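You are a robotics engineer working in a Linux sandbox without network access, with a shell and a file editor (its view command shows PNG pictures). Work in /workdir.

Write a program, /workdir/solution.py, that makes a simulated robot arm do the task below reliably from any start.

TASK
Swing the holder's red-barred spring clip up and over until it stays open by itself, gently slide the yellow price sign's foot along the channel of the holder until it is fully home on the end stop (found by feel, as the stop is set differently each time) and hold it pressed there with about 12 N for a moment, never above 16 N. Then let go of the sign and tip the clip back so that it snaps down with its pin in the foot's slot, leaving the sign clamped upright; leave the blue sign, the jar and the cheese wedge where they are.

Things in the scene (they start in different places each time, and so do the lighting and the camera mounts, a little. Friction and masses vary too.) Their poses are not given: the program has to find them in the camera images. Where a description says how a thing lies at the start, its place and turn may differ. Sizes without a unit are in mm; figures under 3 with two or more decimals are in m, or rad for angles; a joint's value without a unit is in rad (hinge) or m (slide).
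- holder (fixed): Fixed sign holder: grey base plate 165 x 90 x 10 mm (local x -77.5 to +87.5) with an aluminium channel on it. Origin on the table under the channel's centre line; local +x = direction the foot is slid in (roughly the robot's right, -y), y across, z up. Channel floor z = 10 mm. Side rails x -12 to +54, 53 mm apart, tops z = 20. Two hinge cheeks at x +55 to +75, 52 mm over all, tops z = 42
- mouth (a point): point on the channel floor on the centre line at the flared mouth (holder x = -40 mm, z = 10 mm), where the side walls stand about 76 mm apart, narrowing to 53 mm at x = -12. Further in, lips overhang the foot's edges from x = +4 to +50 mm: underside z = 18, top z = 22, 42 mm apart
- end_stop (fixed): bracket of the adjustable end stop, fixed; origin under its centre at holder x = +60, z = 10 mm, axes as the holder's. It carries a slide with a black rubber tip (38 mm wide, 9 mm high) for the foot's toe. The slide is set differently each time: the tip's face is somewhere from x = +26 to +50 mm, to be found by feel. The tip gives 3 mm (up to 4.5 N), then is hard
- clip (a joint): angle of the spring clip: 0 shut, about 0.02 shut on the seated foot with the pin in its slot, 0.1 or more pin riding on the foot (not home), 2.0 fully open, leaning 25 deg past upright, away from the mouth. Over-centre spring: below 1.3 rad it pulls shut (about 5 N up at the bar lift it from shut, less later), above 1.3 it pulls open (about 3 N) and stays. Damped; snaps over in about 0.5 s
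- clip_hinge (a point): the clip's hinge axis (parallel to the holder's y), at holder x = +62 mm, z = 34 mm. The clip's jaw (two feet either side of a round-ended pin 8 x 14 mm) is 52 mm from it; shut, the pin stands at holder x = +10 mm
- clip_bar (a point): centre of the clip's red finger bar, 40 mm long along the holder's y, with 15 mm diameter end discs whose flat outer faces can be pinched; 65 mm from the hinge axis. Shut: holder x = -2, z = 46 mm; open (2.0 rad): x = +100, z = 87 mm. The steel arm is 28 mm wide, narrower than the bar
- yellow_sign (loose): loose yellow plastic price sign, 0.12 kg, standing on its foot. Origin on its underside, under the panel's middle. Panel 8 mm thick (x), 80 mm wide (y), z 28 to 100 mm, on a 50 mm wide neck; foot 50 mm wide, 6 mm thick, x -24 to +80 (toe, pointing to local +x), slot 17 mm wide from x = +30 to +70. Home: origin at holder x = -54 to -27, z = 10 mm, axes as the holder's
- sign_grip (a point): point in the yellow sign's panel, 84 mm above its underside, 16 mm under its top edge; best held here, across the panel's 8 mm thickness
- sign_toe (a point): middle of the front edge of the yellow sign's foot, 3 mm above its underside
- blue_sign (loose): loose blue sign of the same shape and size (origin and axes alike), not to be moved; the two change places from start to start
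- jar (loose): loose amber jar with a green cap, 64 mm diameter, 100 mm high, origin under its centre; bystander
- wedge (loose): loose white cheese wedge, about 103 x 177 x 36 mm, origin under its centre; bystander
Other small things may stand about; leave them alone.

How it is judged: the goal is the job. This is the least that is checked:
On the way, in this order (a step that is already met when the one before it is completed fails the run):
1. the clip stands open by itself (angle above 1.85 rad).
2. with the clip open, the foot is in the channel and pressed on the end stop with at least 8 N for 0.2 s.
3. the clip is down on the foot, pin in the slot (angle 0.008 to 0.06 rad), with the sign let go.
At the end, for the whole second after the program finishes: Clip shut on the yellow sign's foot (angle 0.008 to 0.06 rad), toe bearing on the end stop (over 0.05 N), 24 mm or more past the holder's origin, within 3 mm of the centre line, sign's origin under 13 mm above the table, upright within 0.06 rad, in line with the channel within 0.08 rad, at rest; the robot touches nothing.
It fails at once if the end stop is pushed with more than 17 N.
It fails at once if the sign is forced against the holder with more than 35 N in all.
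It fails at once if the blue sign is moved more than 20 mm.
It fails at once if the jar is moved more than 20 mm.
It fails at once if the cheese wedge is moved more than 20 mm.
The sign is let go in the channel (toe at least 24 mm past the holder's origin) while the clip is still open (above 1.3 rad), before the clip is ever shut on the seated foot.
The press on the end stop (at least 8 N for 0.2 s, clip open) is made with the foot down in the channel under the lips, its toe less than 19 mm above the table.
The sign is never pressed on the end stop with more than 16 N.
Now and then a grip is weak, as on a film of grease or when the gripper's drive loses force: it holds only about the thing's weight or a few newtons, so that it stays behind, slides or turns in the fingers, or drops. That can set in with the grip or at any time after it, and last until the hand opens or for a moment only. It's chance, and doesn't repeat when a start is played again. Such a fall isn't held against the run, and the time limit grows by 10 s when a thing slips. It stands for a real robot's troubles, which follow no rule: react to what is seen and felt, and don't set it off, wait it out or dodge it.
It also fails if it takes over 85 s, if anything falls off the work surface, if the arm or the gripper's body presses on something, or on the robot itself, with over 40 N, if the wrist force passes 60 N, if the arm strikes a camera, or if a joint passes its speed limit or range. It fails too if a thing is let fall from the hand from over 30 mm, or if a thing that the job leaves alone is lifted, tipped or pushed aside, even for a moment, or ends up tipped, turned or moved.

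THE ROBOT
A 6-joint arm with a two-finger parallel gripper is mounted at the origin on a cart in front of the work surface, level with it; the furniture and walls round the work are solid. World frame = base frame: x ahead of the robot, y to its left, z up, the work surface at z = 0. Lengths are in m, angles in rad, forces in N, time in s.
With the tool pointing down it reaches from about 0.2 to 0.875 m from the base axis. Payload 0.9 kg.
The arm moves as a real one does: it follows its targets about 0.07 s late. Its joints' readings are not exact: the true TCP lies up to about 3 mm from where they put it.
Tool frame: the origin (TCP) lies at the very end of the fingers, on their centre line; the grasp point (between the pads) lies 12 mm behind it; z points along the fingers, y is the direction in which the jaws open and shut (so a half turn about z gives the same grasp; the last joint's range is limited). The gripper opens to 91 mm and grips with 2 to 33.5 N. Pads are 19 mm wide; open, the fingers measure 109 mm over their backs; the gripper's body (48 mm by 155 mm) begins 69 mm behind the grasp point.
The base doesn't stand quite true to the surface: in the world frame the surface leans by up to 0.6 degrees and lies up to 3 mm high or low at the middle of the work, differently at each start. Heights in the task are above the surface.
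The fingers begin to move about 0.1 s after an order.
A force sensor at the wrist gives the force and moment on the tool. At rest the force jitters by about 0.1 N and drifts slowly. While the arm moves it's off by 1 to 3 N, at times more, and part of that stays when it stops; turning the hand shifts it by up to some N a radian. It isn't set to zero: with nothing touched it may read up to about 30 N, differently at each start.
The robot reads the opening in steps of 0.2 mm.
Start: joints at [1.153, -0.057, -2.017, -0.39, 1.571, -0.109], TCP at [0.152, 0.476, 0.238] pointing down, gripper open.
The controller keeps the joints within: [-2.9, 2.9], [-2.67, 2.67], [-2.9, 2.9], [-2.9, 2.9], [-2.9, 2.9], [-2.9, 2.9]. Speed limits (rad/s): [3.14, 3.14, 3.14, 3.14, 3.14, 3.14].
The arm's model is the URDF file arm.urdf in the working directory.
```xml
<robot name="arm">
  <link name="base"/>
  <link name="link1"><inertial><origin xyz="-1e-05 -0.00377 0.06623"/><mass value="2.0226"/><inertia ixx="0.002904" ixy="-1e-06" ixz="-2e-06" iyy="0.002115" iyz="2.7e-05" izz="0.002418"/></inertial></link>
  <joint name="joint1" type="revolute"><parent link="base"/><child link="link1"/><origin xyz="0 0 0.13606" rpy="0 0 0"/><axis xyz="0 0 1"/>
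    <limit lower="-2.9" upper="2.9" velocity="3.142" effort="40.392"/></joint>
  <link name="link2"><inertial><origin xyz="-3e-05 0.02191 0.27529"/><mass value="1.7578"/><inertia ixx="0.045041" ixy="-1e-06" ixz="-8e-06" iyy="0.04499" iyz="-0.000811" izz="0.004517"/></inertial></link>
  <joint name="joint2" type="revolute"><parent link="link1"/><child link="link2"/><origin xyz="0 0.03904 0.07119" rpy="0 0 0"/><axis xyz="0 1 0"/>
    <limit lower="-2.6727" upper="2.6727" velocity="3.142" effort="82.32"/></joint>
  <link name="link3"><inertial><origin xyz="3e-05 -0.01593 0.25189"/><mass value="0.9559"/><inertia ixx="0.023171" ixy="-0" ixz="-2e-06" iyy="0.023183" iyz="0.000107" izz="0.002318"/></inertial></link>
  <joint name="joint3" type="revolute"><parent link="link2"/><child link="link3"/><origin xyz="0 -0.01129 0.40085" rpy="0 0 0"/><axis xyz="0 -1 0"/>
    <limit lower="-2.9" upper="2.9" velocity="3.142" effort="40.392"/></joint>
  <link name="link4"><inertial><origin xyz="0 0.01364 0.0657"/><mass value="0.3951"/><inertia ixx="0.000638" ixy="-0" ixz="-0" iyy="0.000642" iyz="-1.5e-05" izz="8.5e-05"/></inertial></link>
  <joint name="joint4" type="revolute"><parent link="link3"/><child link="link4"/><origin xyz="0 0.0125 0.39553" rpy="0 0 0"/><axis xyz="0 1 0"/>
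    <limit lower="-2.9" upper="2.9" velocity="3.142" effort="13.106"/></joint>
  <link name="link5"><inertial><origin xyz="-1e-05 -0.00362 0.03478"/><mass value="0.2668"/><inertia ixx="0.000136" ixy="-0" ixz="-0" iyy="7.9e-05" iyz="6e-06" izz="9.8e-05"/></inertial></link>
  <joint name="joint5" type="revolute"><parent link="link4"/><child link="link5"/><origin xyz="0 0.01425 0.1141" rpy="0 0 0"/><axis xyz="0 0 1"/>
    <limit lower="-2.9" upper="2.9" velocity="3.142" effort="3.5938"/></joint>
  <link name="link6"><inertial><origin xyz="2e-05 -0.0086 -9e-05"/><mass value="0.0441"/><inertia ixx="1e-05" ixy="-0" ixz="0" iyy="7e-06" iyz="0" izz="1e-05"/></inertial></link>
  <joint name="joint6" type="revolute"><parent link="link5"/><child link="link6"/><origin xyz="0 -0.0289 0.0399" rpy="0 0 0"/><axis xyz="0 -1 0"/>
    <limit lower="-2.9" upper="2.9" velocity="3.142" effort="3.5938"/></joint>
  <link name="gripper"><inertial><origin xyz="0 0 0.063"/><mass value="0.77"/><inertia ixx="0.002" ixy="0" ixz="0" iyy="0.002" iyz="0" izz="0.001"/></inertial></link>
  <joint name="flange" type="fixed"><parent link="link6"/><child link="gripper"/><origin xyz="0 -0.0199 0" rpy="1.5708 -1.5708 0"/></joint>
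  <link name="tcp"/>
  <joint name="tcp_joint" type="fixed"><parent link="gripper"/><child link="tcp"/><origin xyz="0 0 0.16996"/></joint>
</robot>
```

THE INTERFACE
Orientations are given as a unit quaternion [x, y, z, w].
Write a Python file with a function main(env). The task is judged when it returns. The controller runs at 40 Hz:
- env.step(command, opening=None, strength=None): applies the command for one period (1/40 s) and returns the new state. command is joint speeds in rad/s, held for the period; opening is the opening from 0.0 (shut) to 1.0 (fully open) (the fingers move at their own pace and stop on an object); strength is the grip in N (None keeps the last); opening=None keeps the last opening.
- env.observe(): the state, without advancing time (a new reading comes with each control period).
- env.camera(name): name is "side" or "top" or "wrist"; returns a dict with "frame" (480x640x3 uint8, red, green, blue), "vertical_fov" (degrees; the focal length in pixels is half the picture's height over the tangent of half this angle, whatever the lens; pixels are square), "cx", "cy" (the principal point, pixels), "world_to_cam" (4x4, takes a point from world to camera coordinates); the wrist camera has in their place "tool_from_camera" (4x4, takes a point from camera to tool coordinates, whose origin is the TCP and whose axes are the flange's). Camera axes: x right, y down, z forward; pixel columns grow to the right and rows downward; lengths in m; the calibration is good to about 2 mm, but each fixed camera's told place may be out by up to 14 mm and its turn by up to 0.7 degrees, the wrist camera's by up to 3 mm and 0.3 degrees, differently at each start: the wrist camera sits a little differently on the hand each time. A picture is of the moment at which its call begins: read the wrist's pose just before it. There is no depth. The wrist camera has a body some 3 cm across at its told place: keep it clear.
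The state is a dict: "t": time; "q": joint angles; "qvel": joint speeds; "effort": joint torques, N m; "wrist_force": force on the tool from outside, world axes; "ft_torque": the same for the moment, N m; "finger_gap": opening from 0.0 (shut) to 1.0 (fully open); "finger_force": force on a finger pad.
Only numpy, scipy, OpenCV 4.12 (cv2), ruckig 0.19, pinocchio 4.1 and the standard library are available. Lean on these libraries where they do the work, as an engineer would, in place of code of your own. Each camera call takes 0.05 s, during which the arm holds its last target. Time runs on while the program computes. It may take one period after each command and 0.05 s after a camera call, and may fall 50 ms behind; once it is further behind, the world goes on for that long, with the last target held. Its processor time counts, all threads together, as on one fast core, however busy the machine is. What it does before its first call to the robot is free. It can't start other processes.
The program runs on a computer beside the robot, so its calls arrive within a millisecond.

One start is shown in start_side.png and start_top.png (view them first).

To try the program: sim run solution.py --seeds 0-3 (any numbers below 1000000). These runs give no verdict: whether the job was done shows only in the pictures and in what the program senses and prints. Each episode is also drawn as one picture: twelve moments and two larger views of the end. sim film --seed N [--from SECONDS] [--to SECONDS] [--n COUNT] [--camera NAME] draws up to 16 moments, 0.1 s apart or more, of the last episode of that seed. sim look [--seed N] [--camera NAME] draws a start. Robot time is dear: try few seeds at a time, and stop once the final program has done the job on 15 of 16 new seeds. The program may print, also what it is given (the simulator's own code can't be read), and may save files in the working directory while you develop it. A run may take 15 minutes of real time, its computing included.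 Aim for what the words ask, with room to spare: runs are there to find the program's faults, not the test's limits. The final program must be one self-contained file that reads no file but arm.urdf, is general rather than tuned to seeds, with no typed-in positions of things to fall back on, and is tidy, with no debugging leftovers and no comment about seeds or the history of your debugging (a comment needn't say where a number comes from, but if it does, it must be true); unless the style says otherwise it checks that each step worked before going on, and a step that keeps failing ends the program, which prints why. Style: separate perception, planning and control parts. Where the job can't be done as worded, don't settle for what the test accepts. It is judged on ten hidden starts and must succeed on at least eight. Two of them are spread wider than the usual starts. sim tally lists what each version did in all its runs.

View /workdir/start_side.png

View /workdir/start_top.png

```bash
cd /workdir; ls -la; sim --help; sim run --help; sim look --help; sim film --help; nproc; python3 -V
```

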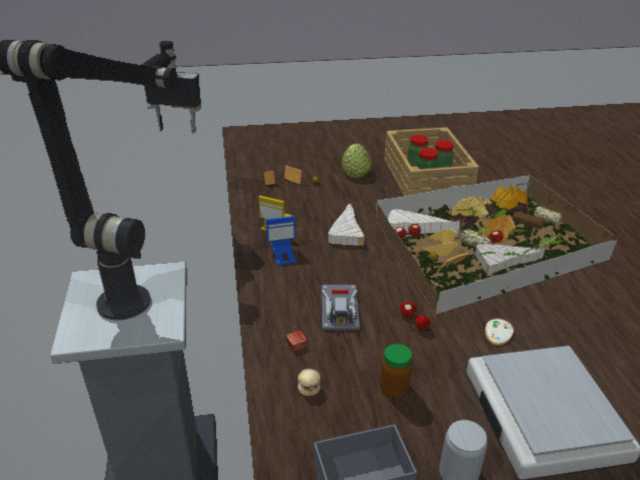

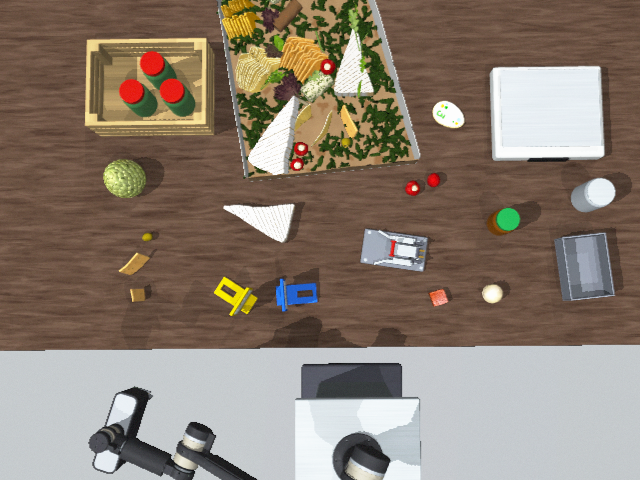

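```text
total 952
drwxr-xr-x  3 agent agent   4096 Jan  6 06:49 .
drwxr-xr-x 23 root  root    4096 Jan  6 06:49 ..
-rw-r--r--  1 agent agent   3027 Jan  1  1970 arm.urdf
drwxr-xr-x  2 agent agent   4096 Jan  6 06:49 pics
-rw-r--r--  1 agent agent 466321 Jan  1  1970 start_side.png
-rw-r--r--  1 agent agent 490588 Jan  1  1970 start_top.png
usage: sim [-h] {run,look,film,tally} ...

positional arguments:
  {run,look,film,tally}

options:
  -h, --help            show this help message and exit
usage: sim run [-h] [--seeds SEEDS] [--film] program

positional arguments:
  program

options:
  -h, --help     show this help message and exit
  --seeds SEEDS
  --film
usage: sim look [-h] [--seed SEED] [--camera CAMERA]

options:
  -h, --help       show this help message and exit
  --seed SEED
  --camera CAMERA
usage: sim film [-h] [--seed SEED] [--from START] [--to STOP] [--n N]
                [--camera CAMERA]

options:
  -h, --help       show this help message and exit
  --seed SEED
  --from START
  --to STOP
  --n N
  --camera CAMERA
4
Python 3.13.15
```

```bash
cd /workdir; for s in 0 1 2 3 4 5; do sim look --seed $s --camera top; done; sim look --seed 0 --camera wrist; sim look --seed 0; ls pics; sim tally
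```

```text
picture: /workdir/pics/look_1.png
picture: /workdir/pics/look_2.png
picture: /workdir/pics/look_3.png
picture: /workdir/pics/look_4.png
picture: /workdir/pics/look_5.png
picture: /workdir/pics/look_6.png
picture: /workdir/pics/look_7.png
picture: /workdir/pics/look_8.png
look_1.png
look_2.png
look_3.png
look_4.png
look_5.png
look_6.png
look_7.png
look_8.png
no runs yet
```

```bash
cd /workdir; python3 -c "
import cv2,numpy as np
I=[cv2.imread(f'pics/look_{i}.png') for i in range(1,9)]
print([i.shape for i in I])
cv2.imwrite('m.png',np.vstack([np.hstack(I[0:3]),np.hstack(I[3:6])]))
"
```

View /workdir/m.png

View /workdir/pics/look_7.png

View /workdir/pics/look_8.png

```text
[(480, 640, 3), (480, 640, 3), (480, 640, 3), (480, 640, 3), (480, 640, 3), (480, 640, 3), (480, 640, 3), (480, 640, 3)]
```

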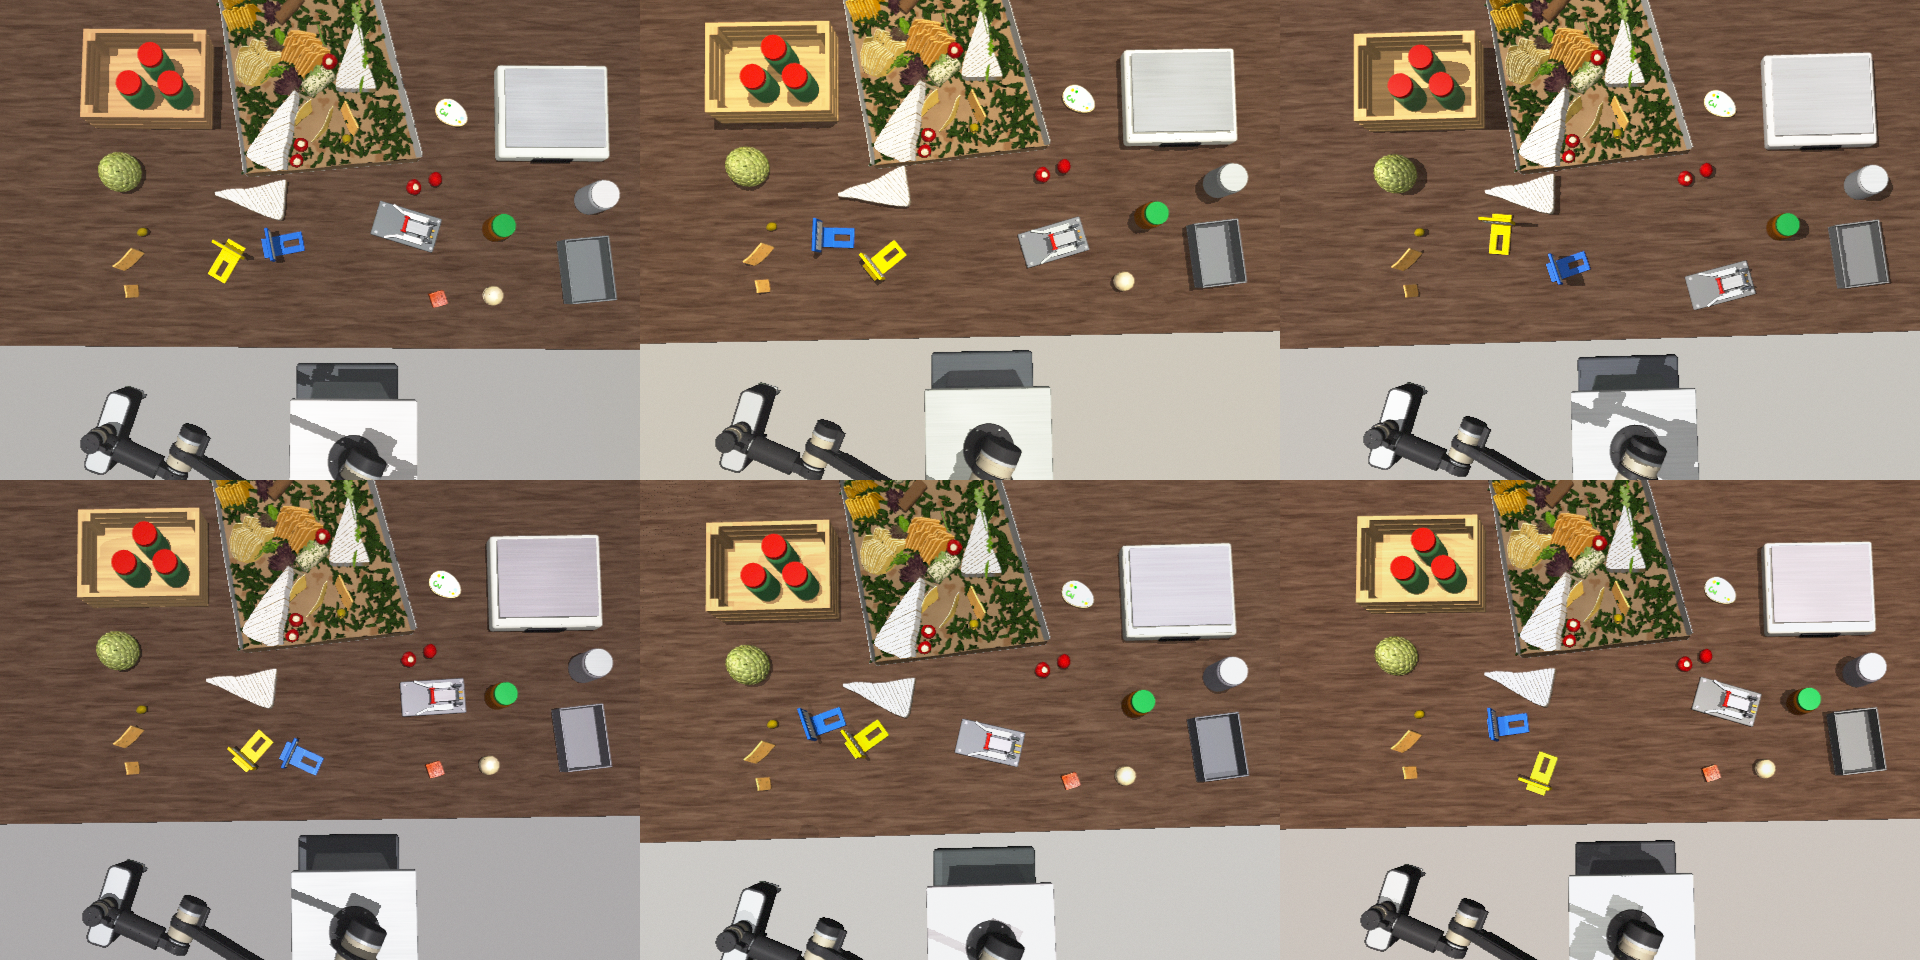

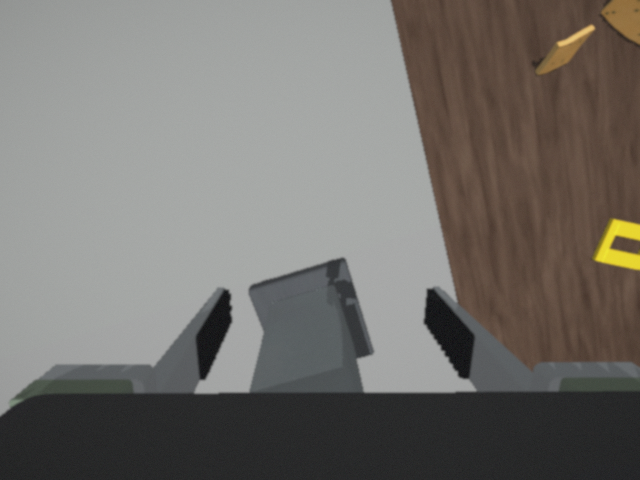

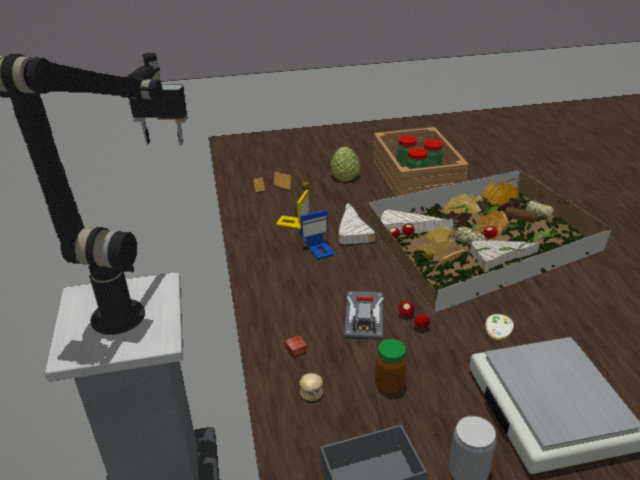

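```bash
cd /workdir; mkdir -p d; cat > probe.py <<'E'
import numpy as np, pickle, pinocchio as pin
np.set_printoptions(precision=4,suppress=True)
def main(env):
    s=env.observe(); print(s)
    D={}
    for n in ['top','side','wrist']:
        c=env.camera(n); D[n]=c; print(n,{k:v for k,v in c.items() if k!='frame'})
    m=pin.buildModelFromUrdf('arm.urdf'); d=m.createData()
    pin.framesForwardKinematics(m,d,np.array(s['q'])); print(d.oMf[m.getFrameId('tcp')])
    pickle.dump(D,open('d/p0.pkl','wb'))
E
sim run probe.py --seeds 0; ls d
```

```text
seed 0: ran (1.45 s)
  peaks (forces smoothed over 0.04 s; joint_speed as a share of its limit): {'wrist_N': 0.13, 'joint_speed': 0.0}
  printed:
    {'t': 0.0, 'q': array([ 1.154 , -0.0549, -2.02  , -0.3868,  1.5736, -0.1093]), 'qvel': array([ 0.0015, -0.0008, -0.0032, -0.0006, -0.0024,  0.0005]), 'effort': array([-0.0098, -8.5064,  9.3632, -1.97  , -0.0036,  0.0016]), 'wrist_force': array([  7.5013,  14.5471, -24.3747]), 'ft_torque': array([ 0.3682, -0.4544, -0.1563]), 'finger_force': 0.0, 'finger_gap': 0.99986839219127}
    top {'vertical_fov': 40.77267516666623, 'cx': 331.7165848069698, 'cy': 243.40966505151337, 'world_to_cam': array([[-0.003 , -1.    , -0.0048,  0.0595],
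           [-0.9972,  0.0034, -0.0742,  0.5486],
           [ 0.0742,  0.0046, -0.9972,  1.6186],
           [ 0.    ,  0.    ,  0.    ,  1.    ]])}
    side {'vertical_fov': 42.600506978296934, 'cx': 323.809969480156, 'cy': 254.3028853307047, 'world_to_cam': array([[ 0.9774, -0.2096, -0.0272, -0.4964],
           [-0.14  , -0.5451, -0.8266,  0.1572],
           [ 0.1584,  0.8117, -0.5621,  1.5102],
           [ 0.    ,  0.    ,  0.    ,  1.    ]])}
    wrist {'vertical_fov': 70.15599360931876, 'cx': 310.94046340626664, 'cy': 240.86944720481856, 'tool_from_camera': array([[ 0.0002, -0.9653, -0.2611,  0.0688],
           [ 1.    , -0.    ,  0.0007, -0.0067],
           [-0.0006, -0.2611,  0.9653, -0.1508],
           [ 0.    ,  0.    ,  0.    ,  1.    ]])}
      R =
       0.302736    0.953058 -0.00561773
       0.953048   -0.302766 -0.00567572
    -0.00711015 -0.00363572   -0.999968
      p = 0.150234 0.475435 0.235648
1 run
p0.pkl
```

```bash
cd /workdir; cat > base.py <<'E'
import numpy as np, pickle, pinocchio as pin, cv2
np.set_printoptions(precision=4,suppress=True,linewidth=160)
DT=0.025
m=pin.buildModelFromUrdf('arm.urdf'); d=m.createData(); F=m.getFrameId('tcp')
def fk(q):
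    pin.framesForwardKinematics(m,d,np.asarray(q,float)); return d.oMf[F].homogeneous.copy()
def ik(T,q):
    q=q.copy()
    for i in range(50):
        C=fk(q); e=np.r_[T[:3,3]-C[:3,3],pin.log3(T[:3,:3]@C[:3,:3].T)]
        if np.abs(e).max()<1e-7: break
        J=pin.computeFrameJacobian(m,d,q,F,pin.LOCAL_WORLD_ALIGNED)
        dq=np.linalg.solve(J,e); q+=dq*min(1,0.4/np.abs(dq).max())
    return q
def down(p,yaw):
    T=np.eye(4); c,s=np.cos(yaw),np.sin(yaw); T[:3,:3]=[[c,s,0],[s,-c,0],[0,0,-1]]; T[:3,3]=p; return T
def K(c):
    f=240/np.tan(np.radians(c['vertical_fov'])/2); return np.array([[f,0,c['cx']],[0,f,c['cy']],[0,0,1]])
def back(c,uv,z,T=None):
    W=np.linalg.inv(c['world_to_cam']) if T is None else T@c['tool_from_camera']
    r=W[:3,:3]@np.linalg.solve(K(c),[uv[0],uv[1],1]); return W[:3,3]+r*(z-W[2,3])/r[2]
class Arm:
    def __init__(s,env):
        s.env=env; s.s=env.observe(); s.q=np.array(s.s['q']); s.log=[]; s.shots=[]
    def step(s,q,**k):
        s.s=s.env.step((q-s.q)/DT,**k); s.q=q.copy(); s.log.append(dict(s.s,qc=q.copy()))
    def wait(s,t,**k):
        for i in range(int(t/DT)): s.step(s.q,**k)
    def go(s,p,yaw,t):
        T=fk(s.q); p0=T[:3,3]; y0=s.q[0]-s.q[5]; n=int(t/DT)
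        for i in range(1,n+1):
            u=i/n; u=u**3*(10-15*u+6*u*u)
            s.step(ik(down(p0+(np.array(p)-p0)*u,y0+(yaw-y0)*u),s.q))
    def shot(s,n='wrist'):
        q=np.array(s.env.observe()['q']); c=s.env.camera(n); c['q']=q; c['name']=n; s.shots.append(c); return c
E
cat base.py > probe.py; cat >> probe.py <<'E'
def main(env):
    a=Arm(env); top=a.shot('top'); a.shot('side')
    h=back(top,(406,226),0.01); y=back(top,(228,258),0.01); print(h,y)
    a.go(y+[-0.05,0,0.19],0,2.0); a.wait(.3); a.shot()
    a.go(y+[0,0.07,0.15],-2.1,2.0); a.wait(.3); a.shot()
    a.go(h+[-0.05,0,0.15],0,2.0); a.wait(.3); a.shot()
    a.go(h+[-0.0,0.08,0.10],-0.3,1.2); a.wait(.3); a.shot()
    a.go(h+[0,-0.04,0.10],1.27,1.5); a.wait(.3); a.shot()
    a.go(h+[0,0.06,0.10],-1.87,2.5); a.wait(.3); a.shot()
    a.wait(1.2,opening=0.1); a.shot(); a.shot('top'); a.shot('side')
    p=fk(a.q)[:3,3]
    a.go(p+[0,0.03,0],-1.87,3); a.wait(1); a.go(p,-1.87,1); a.wait(1)
    pickle.dump((a.shots,a.log),open('d/p1.pkl','wb'))
E
sim run probe.py --seeds 0; python3 -c "
from base import *
S,L=pickle.load(open('d/p1.pkl','rb'))
I=[s['frame'][...,::-1] for s in S[2:8]]
cv2.imwrite('m.png',np.vstack([np.hstack(I[0:3]),np.hstack(I[3:6])]))
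for l in L[::10]: print(round(l['t'],2),l['wrist_force'],l['ft_torque'],(l['q']-l['qc'])*1000,round(l['finger_gap'],3))
"; python3 -c "import matplotlib"
```

View /workdir/m.png

```text
seed 0: ran (21.96 s, 0.11 s of it while the program computed)
  peaks (forces smoothed over 0.04 s; joint_speed as a share of its limit): {'wrist_N': 0.81, 'joint_speed': 0.91}
  printed:
    [ 0.5936 -0.1324  0.01  ] [0.5131 0.3226 0.01  ]
seed 0 drawn, picture: /workdir/pics/film_2_0.png
1 run
0.12 [  7.2875  14.196  -24.5272] [ 0.3465 -0.423  -0.154 ] [-1.2011  2.7906  5.6576 10.1302  2.8354 -1.2064] 1.0
0.38 [  6.5665  15.4296 -23.4595] [ 0.3476 -0.4293 -0.1485] [ 7.33    0.2807  4.3012 -0.7106 -1.45   -6.4012] 1.0
0.62 [  6.3308  15.1846 -24.742 ] [ 0.3309 -0.387  -0.1367] [ 21.0699  -0.8983   6.4976   0.5647  -2.3083 -16.9961] 1.0
0.88 [  7.3035  14.3345 -24.9729] [ 0.3317 -0.3831 -0.1485] [ 33.4327  -7.671    4.0258   2.7002  -2.3584 -27.5963] 1.0
1.12 [  8.0521  15.0489 -24.417 ] [ 0.2438 -0.3313 -0.1239] [ 36.5999 -16.783   -6.7353   3.9132  -2.5835 -34.1016] 1.0
1.38 [  8.3879  15.4494 -25.6408] [ 0.2314 -0.2892 -0.0901] [ 27.5489 -21.5754 -13.3441   2.3074  -2.7013 -31.3583] 1.0
1.62 [  9.1971  14.3177 -23.3881] [ 0.2348 -0.2571 -0.0689] [ 13.5175 -18.1696 -12.6983  -0.3424  -8.9874 -21.8794] 1.0
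1.88 [  9.2832  13.1072 -24.4239] [ 0.2202 -0.2463 -0.035 ] [ 2.0126 -9.3219 -4.9806 -2.0252 -6.8354 -7.9284] 1.0
2.12 [  8.4723  13.2724 -24.6573] [ 0.2047 -0.2146 -0.0314] [-1.6202 -2.8666  1.7479 -2.5752 -3.8444  0.3351] 1.0
2.38 [  8.4235  12.9986 -24.5938] [ 0.2134 -0.2104 -0.0529] [ 0.6186 -2.3579  2.3875 -2.6147 -0.103   0.5101] 1.0
2.67 [  8.9056  13.2938 -24.54  ] [ 0.2072 -0.2056 -0.0326] [ -0.1074  -4.1702   1.2541  -2.1201  -2.0115 -18.6892] 1.0
2.92 [  9.6084  12.6605 -24.473 ] [ 0.2171 -0.1871  0.0034] [ -2.9538  -9.0529  -2.2104  -0.7358  -2.0696 -62.1956] 1.0
3.17 [  8.263   12.08   -24.9412] [ 0.2498 -0.1151  0.0424] [  -4.212   -13.5628   -5.8404    0.176    -2.0432 -103.9674] 1.0
3.42 [  7.5376  11.6281 -23.5907] [ 0.3288 -0.0313  0.0759] [  -4.5403  -15.533    -8.0929    0.045    -2.0644 -124.041 ] 1.0
3.67 [  6.6073  10.7873 -24.4019] [0.4154 0.0061 0.1318] [  -4.1108  -14.2617   -7.8294   -0.8804   -2.0439 -112.2992] 1.0
3.92 [  6.4878  11.6894 -24.7779] [ 0.4988 -0.0303  0.1254] [ -3.0957 -10.2481  -4.8368  -1.7773  -2.0378 -76.9527] 1.0
4.17 [  6.5821  10.8689 -24.2966] [ 0.5574 -0.0254  0.1425] [ -1.9424  -5.259   -0.4774  -2.3544  -2.0909 -30.8903] 1.0
4.42 [  6.1735  11.4802 -24.6172] [ 0.5585 -0.0264  0.1221] [-1.2763 -2.2552  2.429  -2.6512 -2.3856 -1.1416] 1.0
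4.67 [  6.3126  11.4085 -24.5179] [ 0.5531 -0.0453  0.1415] [-1.1865 -2.1694  2.5778 -2.6892 -2.6762  0.3711] 1.0
4.97 [  6.471   11.6006 -24.4821] [ 0.5855 -0.0319  0.1387] [ 5.0436  4.0317 11.0708 -1.0539 -2.7215 17.8913] 1.0
5.22 [  7.9337  10.7901 -24.3423] [ 0.5835 -0.0334  0.1172] [21.1959 16.0437 26.8512  3.2928 -2.675  74.1899] 1.0
5.47 [  6.9091  11.706  -23.9894] [0.5219 0.0093 0.1253] [ 40.401   22.5757  34.3937   4.1305  -2.6623 135.2256] 1.0
5.72 [  9.2101  10.1575 -22.8694] [ 0.3964 -0.0175  0.1017] [ 54.4468  16.1633  24.9006   0.8201  -2.7329 172.2805] 1.0
5.97 [  9.4972  10.8789 -23.2255] [ 0.302  -0.0889  0.0684] [ 51.6383   1.208    6.9447  -2.3666  -2.8892 163.4529] 1.0
6.22 [  7.5405  10.5778 -23.5937] [ 0.214  -0.1525  0.0227] [ 32.4871 -10.3003  -6.8457  -5.6339  -9.3017 114.2031] 1.0
6.47 [  8.2489  12.5783 -24.1175] [ 0.2226 -0.1995 -0.0377] [11.0868 -8.2497 -4.5271 -5.4957 -9.3377 48.3617] 1.0
6.72 [  9.0971  13.1697 -24.2246] [ 0.2511 -0.2231 -0.0309] [-2.0457 -3.4021  1.2831 -3.9629 -7.679   2.671 ] 1.0
6.97 [  8.7201  13.2994 -24.0647] [ 0.2592 -0.212  -0.0398] [-0.6797 -2.532   2.2729 -3.0426 -0.2484 -0.7868] 1.0
7.28 [  8.7378  13.0704 -24.5083] [ 0.224  -0.2195 -0.0445] [-4.3539 -5.4373  2.1275  0.9741 -1.9517 -9.9989] 1.0
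7.53 [  8.847   13.3242 -24.2034] [ 0.243  -0.2264 -0.033 ] [-15.9563 -14.2889  -0.3061   6.9321  -8.3278 -36.2586] 1.0
7.78 [  8.5081  13.1671 -24.3026] [ 0.238  -0.1731 -0.0119] [-17.2744 -17.4208  -3.1894   7.7522  -3.2139 -42.4653] 1.0
8.03 [  8.8622  13.1875 -25.1675] [ 0.2717 -0.1706 -0.0077] [ -6.6925 -10.0145  -1.4794   2.7196  -1.8338 -19.7615] 1.0
8.28 [  8.7427  12.6893 -24.2081] [ 0.2593 -0.1466  0.0034] [-0.3458 -2.2524  2.4333 -2.1664 -2.3255  0.3608] 1.0
8.53 [  8.5232  12.5762 -24.0509] [ 0.2547 -0.1522 -0.0074] [-0.3962 -2.1995  2.6877 -2.5663 -2.7152  0.7691] 1.0
8.82 [  8.7506  13.2644 -25.1677] [ 0.2518 -0.1552  0.0121] [ 3.079  -2.7683  1.9593 -2.9662 -2.6966 30.3561] 1.0
9.07 [  8.5834  12.8193 -23.7816] [ 0.2604 -0.2034 -0.0325] [10.4508 -4.0639  0.1085 -4.9516 -2.7527 95.6282] 1.0
9.32 [  9.4175  14.     -24.4241] [ 0.257  -0.2948 -0.1019] [ 14.0241  -5.6321  -2.2575  -5.7573  -2.7462 132.9448] 1.0
9.57 [  8.9269  14.281  -24.604 ] [ 0.3034 -0.3865 -0.1381] [ 10.7753  -6.0354  -2.8699  -6.0376  -2.8646 112.8064] 1.0
9.82 [  8.1512  14.6934 -24.4392] [ 0.3769 -0.4184 -0.1425] [ 1.4951 -4.2863 -0.3915 -5.2662 -9.105  52.1675] 1.0
10.07 [  7.3362  15.0591 -24.386 ] [ 0.3938 -0.4179 -0.144 ] [-3.3793 -2.4371  2.4125 -3.9495 -7.6196  1.7124] 1.0
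10.32 [  7.5787  14.4993 -24.1781] [ 0.3705 -0.4288 -0.1565] [-0.6482 -2.2729  2.5445 -3.0526 -0.9247 -0.7793] 1.0
10.62 [  7.676   14.435  -24.1285] [ 0.389  -0.4574 -0.1465] [ -1.1196  -1.9061   3.0668  -2.6478  -2.3102 -11.2403] 1.0
10.88 [  7.3076  14.0457 -24.263 ] [ 0.3645 -0.4306 -0.1417] [ -3.2519   0.5022   6.6514  -1.4317  -2.5103 -48.5848] 1.0
11.12 [  7.4226  13.8625 -24.0494] [ 0.2992 -0.3853 -0.1195] [ -6.1085   2.578    8.0999  -0.4483  -2.4941 -94.0516] 1.0
11.38 [  8.5903  13.042  -24.2494] [ 0.2573 -0.335  -0.0931] [  -8.6718    3.0092    8.6841   -0.2047   -2.4804 -131.2336] 1.0
11.62 [  8.3112  12.0656 -23.4837] [ 0.222  -0.2031 -0.0258] [  -8.9725    2.9892    8.696    -0.2204   -2.4919 -149.7535] 1.0
11.88 [  7.703   10.8847 -24.5107] [ 0.2674 -0.1155  0.0419] [  -7.8773    2.6524    8.1651   -0.3853   -2.467  -143.6522] 1.0
12.12 [  8.6586  10.8923 -24.5012] [ 0.3818 -0.0082  0.1167] [  -6.5259    2.126     7.4492   -0.6066   -2.4824 -115.5336] 1.0
12.38 [  7.0744  11.5146 -24.9323] [ 0.466  -0.0179  0.1075] [ -4.4672   1.6091   6.7204  -0.8575  -2.4777 -73.1429] 1.0
12.62 [  6.7325  11.458  -24.2934] [ 0.5052 -0.0103  0.1261] [ -2.2283   1.2108   6.1178  -1.0199  -2.4848 -28.4041] 1.0
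12.88 [  6.8344  11.3224 -24.1854] [ 0.5228 -0.0255  0.115 ] [-0.9929  0.0436  4.7399 -1.8072 -2.6173 -0.975 ] 1.0
13.12 [  7.0034  11.1829 -24.082 ] [ 0.5394 -0.0395  0.1268] [-0.9764 -1.6886  3.1398 -2.3686 -2.7669  0.8294] 1.0
13.43 [  6.8685  11.2005 -24.1689] [ 0.5203 -0.0249  0.1202] [-0.9992 -2.1771  2.6454 -2.6191 -2.8171  0.5525] 0.899
13.68 [  6.8271  11.2168 -24.2132] [ 0.5177 -0.0142  0.1301] [-0.9872 -2.2003  2.5986 -2.6597 -2.8174  0.1997] 0.5
13.93 [  6.8785  11.137  -24.1067] [ 0.534  -0.0208  0.1389] [-0.9859 -2.2278  2.5858 -2.6205 -2.8599  0.142 ] 0.125
14.18 [  6.7445  11.3004 -24.2177] [ 0.5203 -0.0207  0.1341] [-1.0112 -2.2347  2.601  -2.7148 -2.8974  0.0922] 0.1
14.57 [  6.7741  11.1875 -24.1145] [ 0.5396 -0.0058  0.1295] [-0.9579 -2.2266  2.5763 -2.6922 -2.861   0.0879] 0.1
14.82 [  6.7758  11.236  -24.1721] [ 0.5199 -0.0303  0.1548] [-1.3196 -2.1857  2.6549 -2.7193 -2.8579 -0.2476] 0.1
15.07 [  6.6805  11.1976 -24.0421] [ 0.5259 -0.0136  0.1306] [-2.456  -2.1393  2.6703 -2.6133 -2.8786 -0.8405] 0.1
15.32 [  6.6398  11.2431 -24.401 ] [ 0.5186 -0.0373  0.1287] [-2.5395 -2.0652  2.8011 -2.6367 -2.8513 -1.0521] 0.1
15.57 [  6.8264  10.8044 -24.1526] [ 0.5109 -0.0067  0.1443] [-2.6089 -2.0401  2.8937 -2.541  -2.8806 -1.3985] 0.1
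15.82 [  6.838   11.367  -24.3541] [ 0.5332 -0.0052  0.143 ] [-2.8016 -2.0054  2.8839 -2.5371 -2.864  -1.6378] 0.1
16.07 [  7.0749  11.2419 -24.0979] [ 0.5275 -0.0213  0.1218] [-2.9672 -2.0214  2.9275 -2.5686 -2.8382 -1.7595] 0.1
16.32 [  6.8003  11.2121 -24.0925] [0.5125 0.0055 0.1396] [-2.9024 -2.0262  2.8513 -2.5659 -2.8623 -1.6977] 0.1
16.57 [  6.8305  11.2721 -24.3519] [ 0.5086 -0.0182  0.1416] [-2.6224 -2.0703  2.7895 -2.6079 -2.84   -1.4369] 0.1
16.82 [  7.0715  11.4528 -24.1644] [ 0.5305 -0.019   0.1471] [-2.2189 -2.1248  2.7483 -2.6122 -2.8333 -0.9931] 0.1
17.07 [  7.0411  11.2257 -23.947 ] [ 0.5114 -0.0185  0.1364] [-1.741  -2.1712  2.6658 -2.6552 -2.8455 -0.5241] 0.1
17.32 [  6.7629  11.2214 -24.371 ] [ 0.5173 -0.0292  0.1371] [-1.3278 -2.1708  2.6061 -2.6805 -2.8639 -0.1125] 0.1
17.57 [  6.7149  10.9427 -24.3794] [ 0.4987 -0.0236  0.1402] [-1.1755 -2.1836  2.5759 -2.6614 -2.8457  0.0958] 0.1
17.82 [  6.8662  10.9337 -24.3954] [ 0.52   -0.0138  0.1216] [-1.1706 -2.2282  2.5989 -2.6794 -2.8556  0.0582] 0.1
18.07 [  6.8573  11.0145 -24.3317] [ 0.5159 -0.005   0.1136] [-1.1779 -2.2254  2.5892 -2.6818 -2.8765  0.0736] 0.1
18.32 [  6.8405  10.9556 -24.3524] [ 0.4993 -0.0215  0.1329] [-1.1531 -2.1906  2.5809 -2.7043 -2.8352  0.0933] 0.1
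18.57 [  6.8237  10.9688 -24.2575] [ 0.527  -0.0304  0.1255] [-1.1974 -2.2232  2.6061 -2.6476 -2.8605  0.0995] 0.1
18.82 [  6.7559  12.1318 -24.3025] [ 0.5513 -0.0104  0.1404] [ 3.2512 -2.7864  1.6982 -2.9521 -2.8061  3.2585] 0.1
19.07 [  6.2938  11.2795 -24.7146] [ 0.5301 -0.0376  0.1125] [ 5.1282 -4.8615 -0.4691 -3.9291 -2.8444  5.3651] 0.1
19.32 [  6.7438  11.0415 -24.526 ] [ 0.5262 -0.0192  0.1215] [ 1.4428 -3.5998  1.2472 -3.2656 -2.8443  3.0711] 0.1
19.57 [  7.2031  11.4565 -24.0671] [ 0.5365 -0.044   0.1305] [-3.0647 -2.3829  2.4166 -2.804  -4.7773  0.0512] 0.1
19.82 [  6.7415  11.2409 -24.2149] [ 0.5093 -0.009   0.1269] [-0.2889 -2.2626  2.5288 -2.7054 -0.5131 -0.0342] 0.1
20.07 [  6.8651  11.4838 -24.144 ] [ 0.5231 -0.0249  0.1313] [-0.2204 -2.236   2.5322 -2.713  -0.4334 -0.0166] 0.1
20.32 [  6.9228  11.4447 -24.1852] [ 0.5263 -0.0014  0.129 ] [-0.2037 -2.2672  2.662  -2.6536 -0.421  -0.0427] 0.1
Traceback (most recent call last):
  File "<string>", line 1, in <module>
    import matplotlib
ModuleNotFoundError: No module named 'matplotlib'
```

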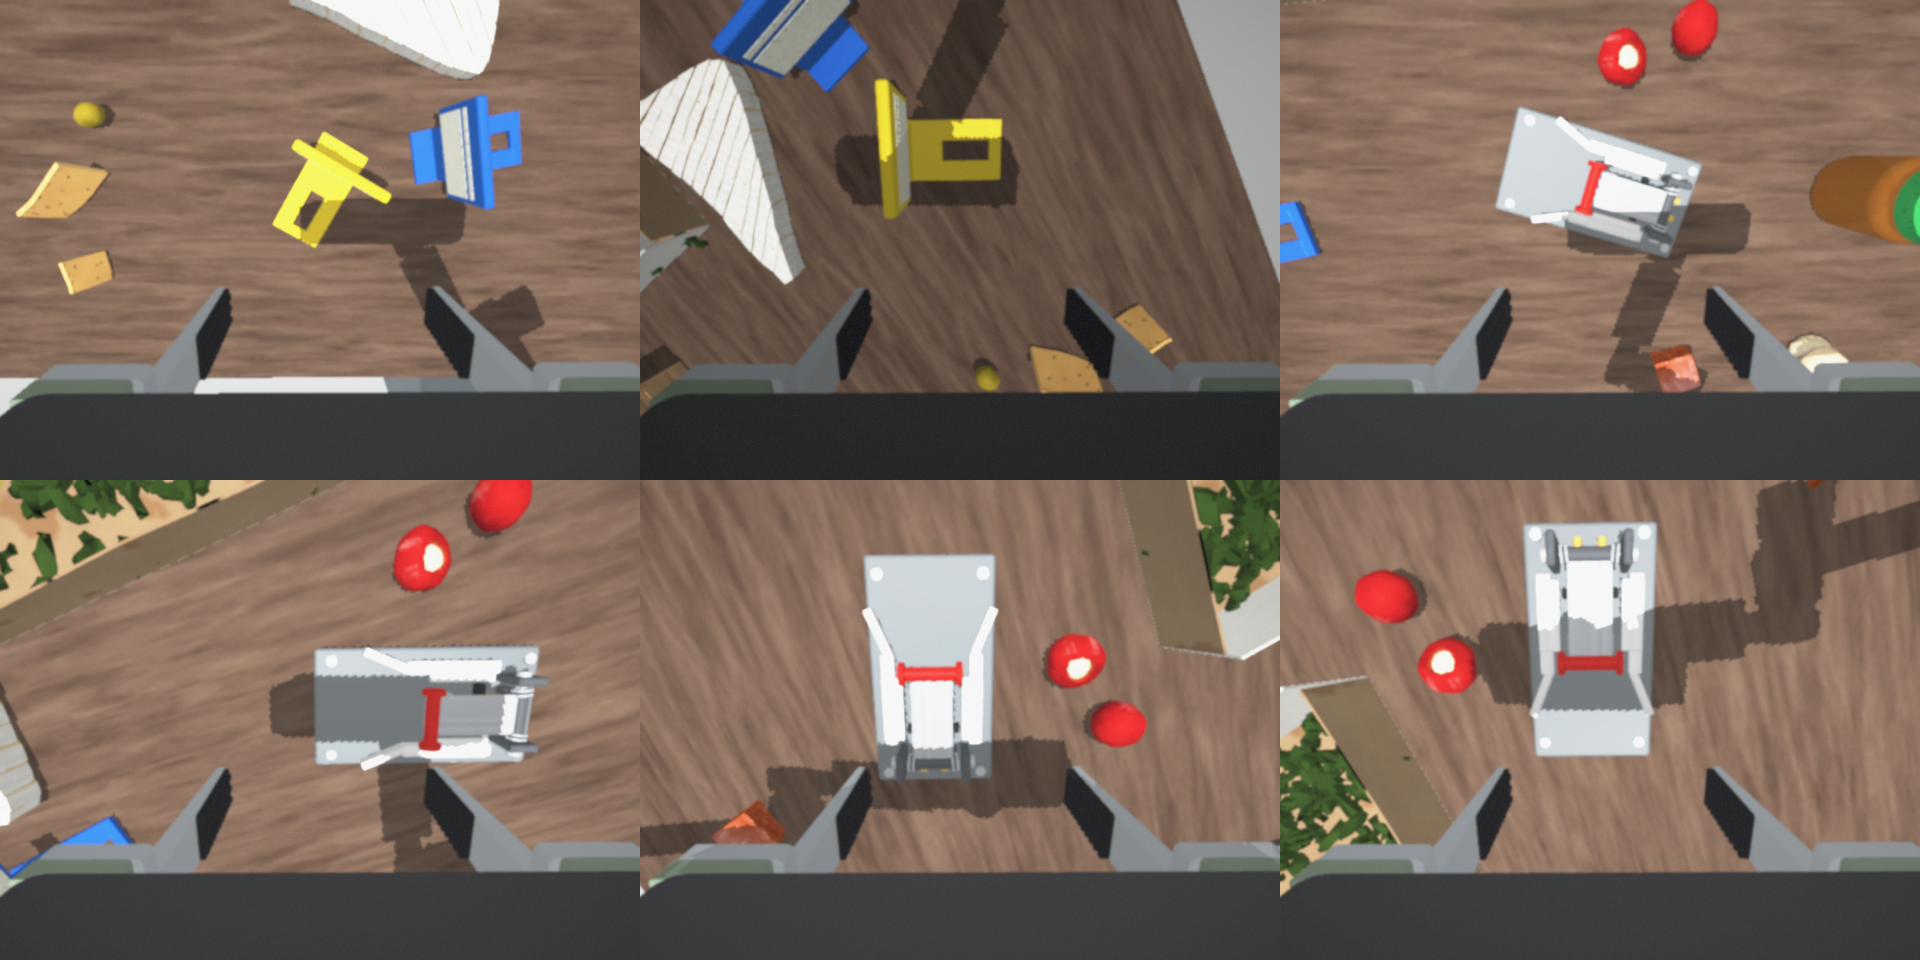

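```bash
cd /workdir; python3 -c "
from base import *
S,L=pickle.load(open('d/p1.pkl','rb'))
def z(i,x,y,w=300,h=300): return cv2.resize(S[i]['frame'][y:y+h,x:x+w,::-1],(640,640),interpolation=cv2.INTER_CUBIC)
cv2.imwrite('m.png',np.vstack([np.hstack([z(5,280,80),z(6,140,40),z(7,160,10)]),np.hstack([z(3,180,20,240,240),z(8,160,180),z(0,200,170,260,260)])]))
c=S[8]
for i in (6,7):
  c=S[i];T=fk(c['q']);print(T[:3,3])
  for uv in ([(225,76),(355,76),(351,298),(239,298)] if i==6 else [(244,44),(377,43),(369,275),(256,275)]): print(back(c,uv,0.01,T))
# pad corners: assume tool y=+-0.0455
c=S[7];W=c['tool_from_camera']
for uv in [(227,289),(231,322),(204,378),(197,340),(432,289),(426,322),(466,378),(473,340)]:
  r=W[:3,:3]@np.linalg.solve(K(c),[*uv,1]); y=0.0455*np.sign(uv[0]-330); print(uv,W[:3,3]+r*(y-W[1,3])/r[1])
"
```

View /workdir/m.png

```text
[ 0.5954 -0.1735  0.113 ]
[ 0.5685 -0.0436  0.01  ]
[ 0.6529 -0.0696  0.01  ]
[ 0.6067 -0.227   0.01  ]
[ 0.5206 -0.2     0.01  ]
[ 0.5954 -0.074   0.1128]
[ 0.6047 -0.2195  0.01  ]
[ 0.52   -0.1937  0.01  ]
[ 0.5668 -0.0364  0.01  ]
[ 0.6521 -0.0626  0.01  ]
(227, 289) [ 0.0059 -0.0455 -0.0036]
(231, 322) [-0.0128 -0.0455 -0.0005]
(204, 378) [-0.0118 -0.0455 -0.0438]
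(197, 340) [ 0.0057 -0.0455 -0.047 ]
(432, 289) [ 0.0104  0.0455 -0.0143]
(426, 322) [-0.007   0.0455 -0.0111]
(466, 378) [-0.0057  0.0455 -0.052 ]
(473, 340) [ 0.0093  0.0455 -0.053 ]
```

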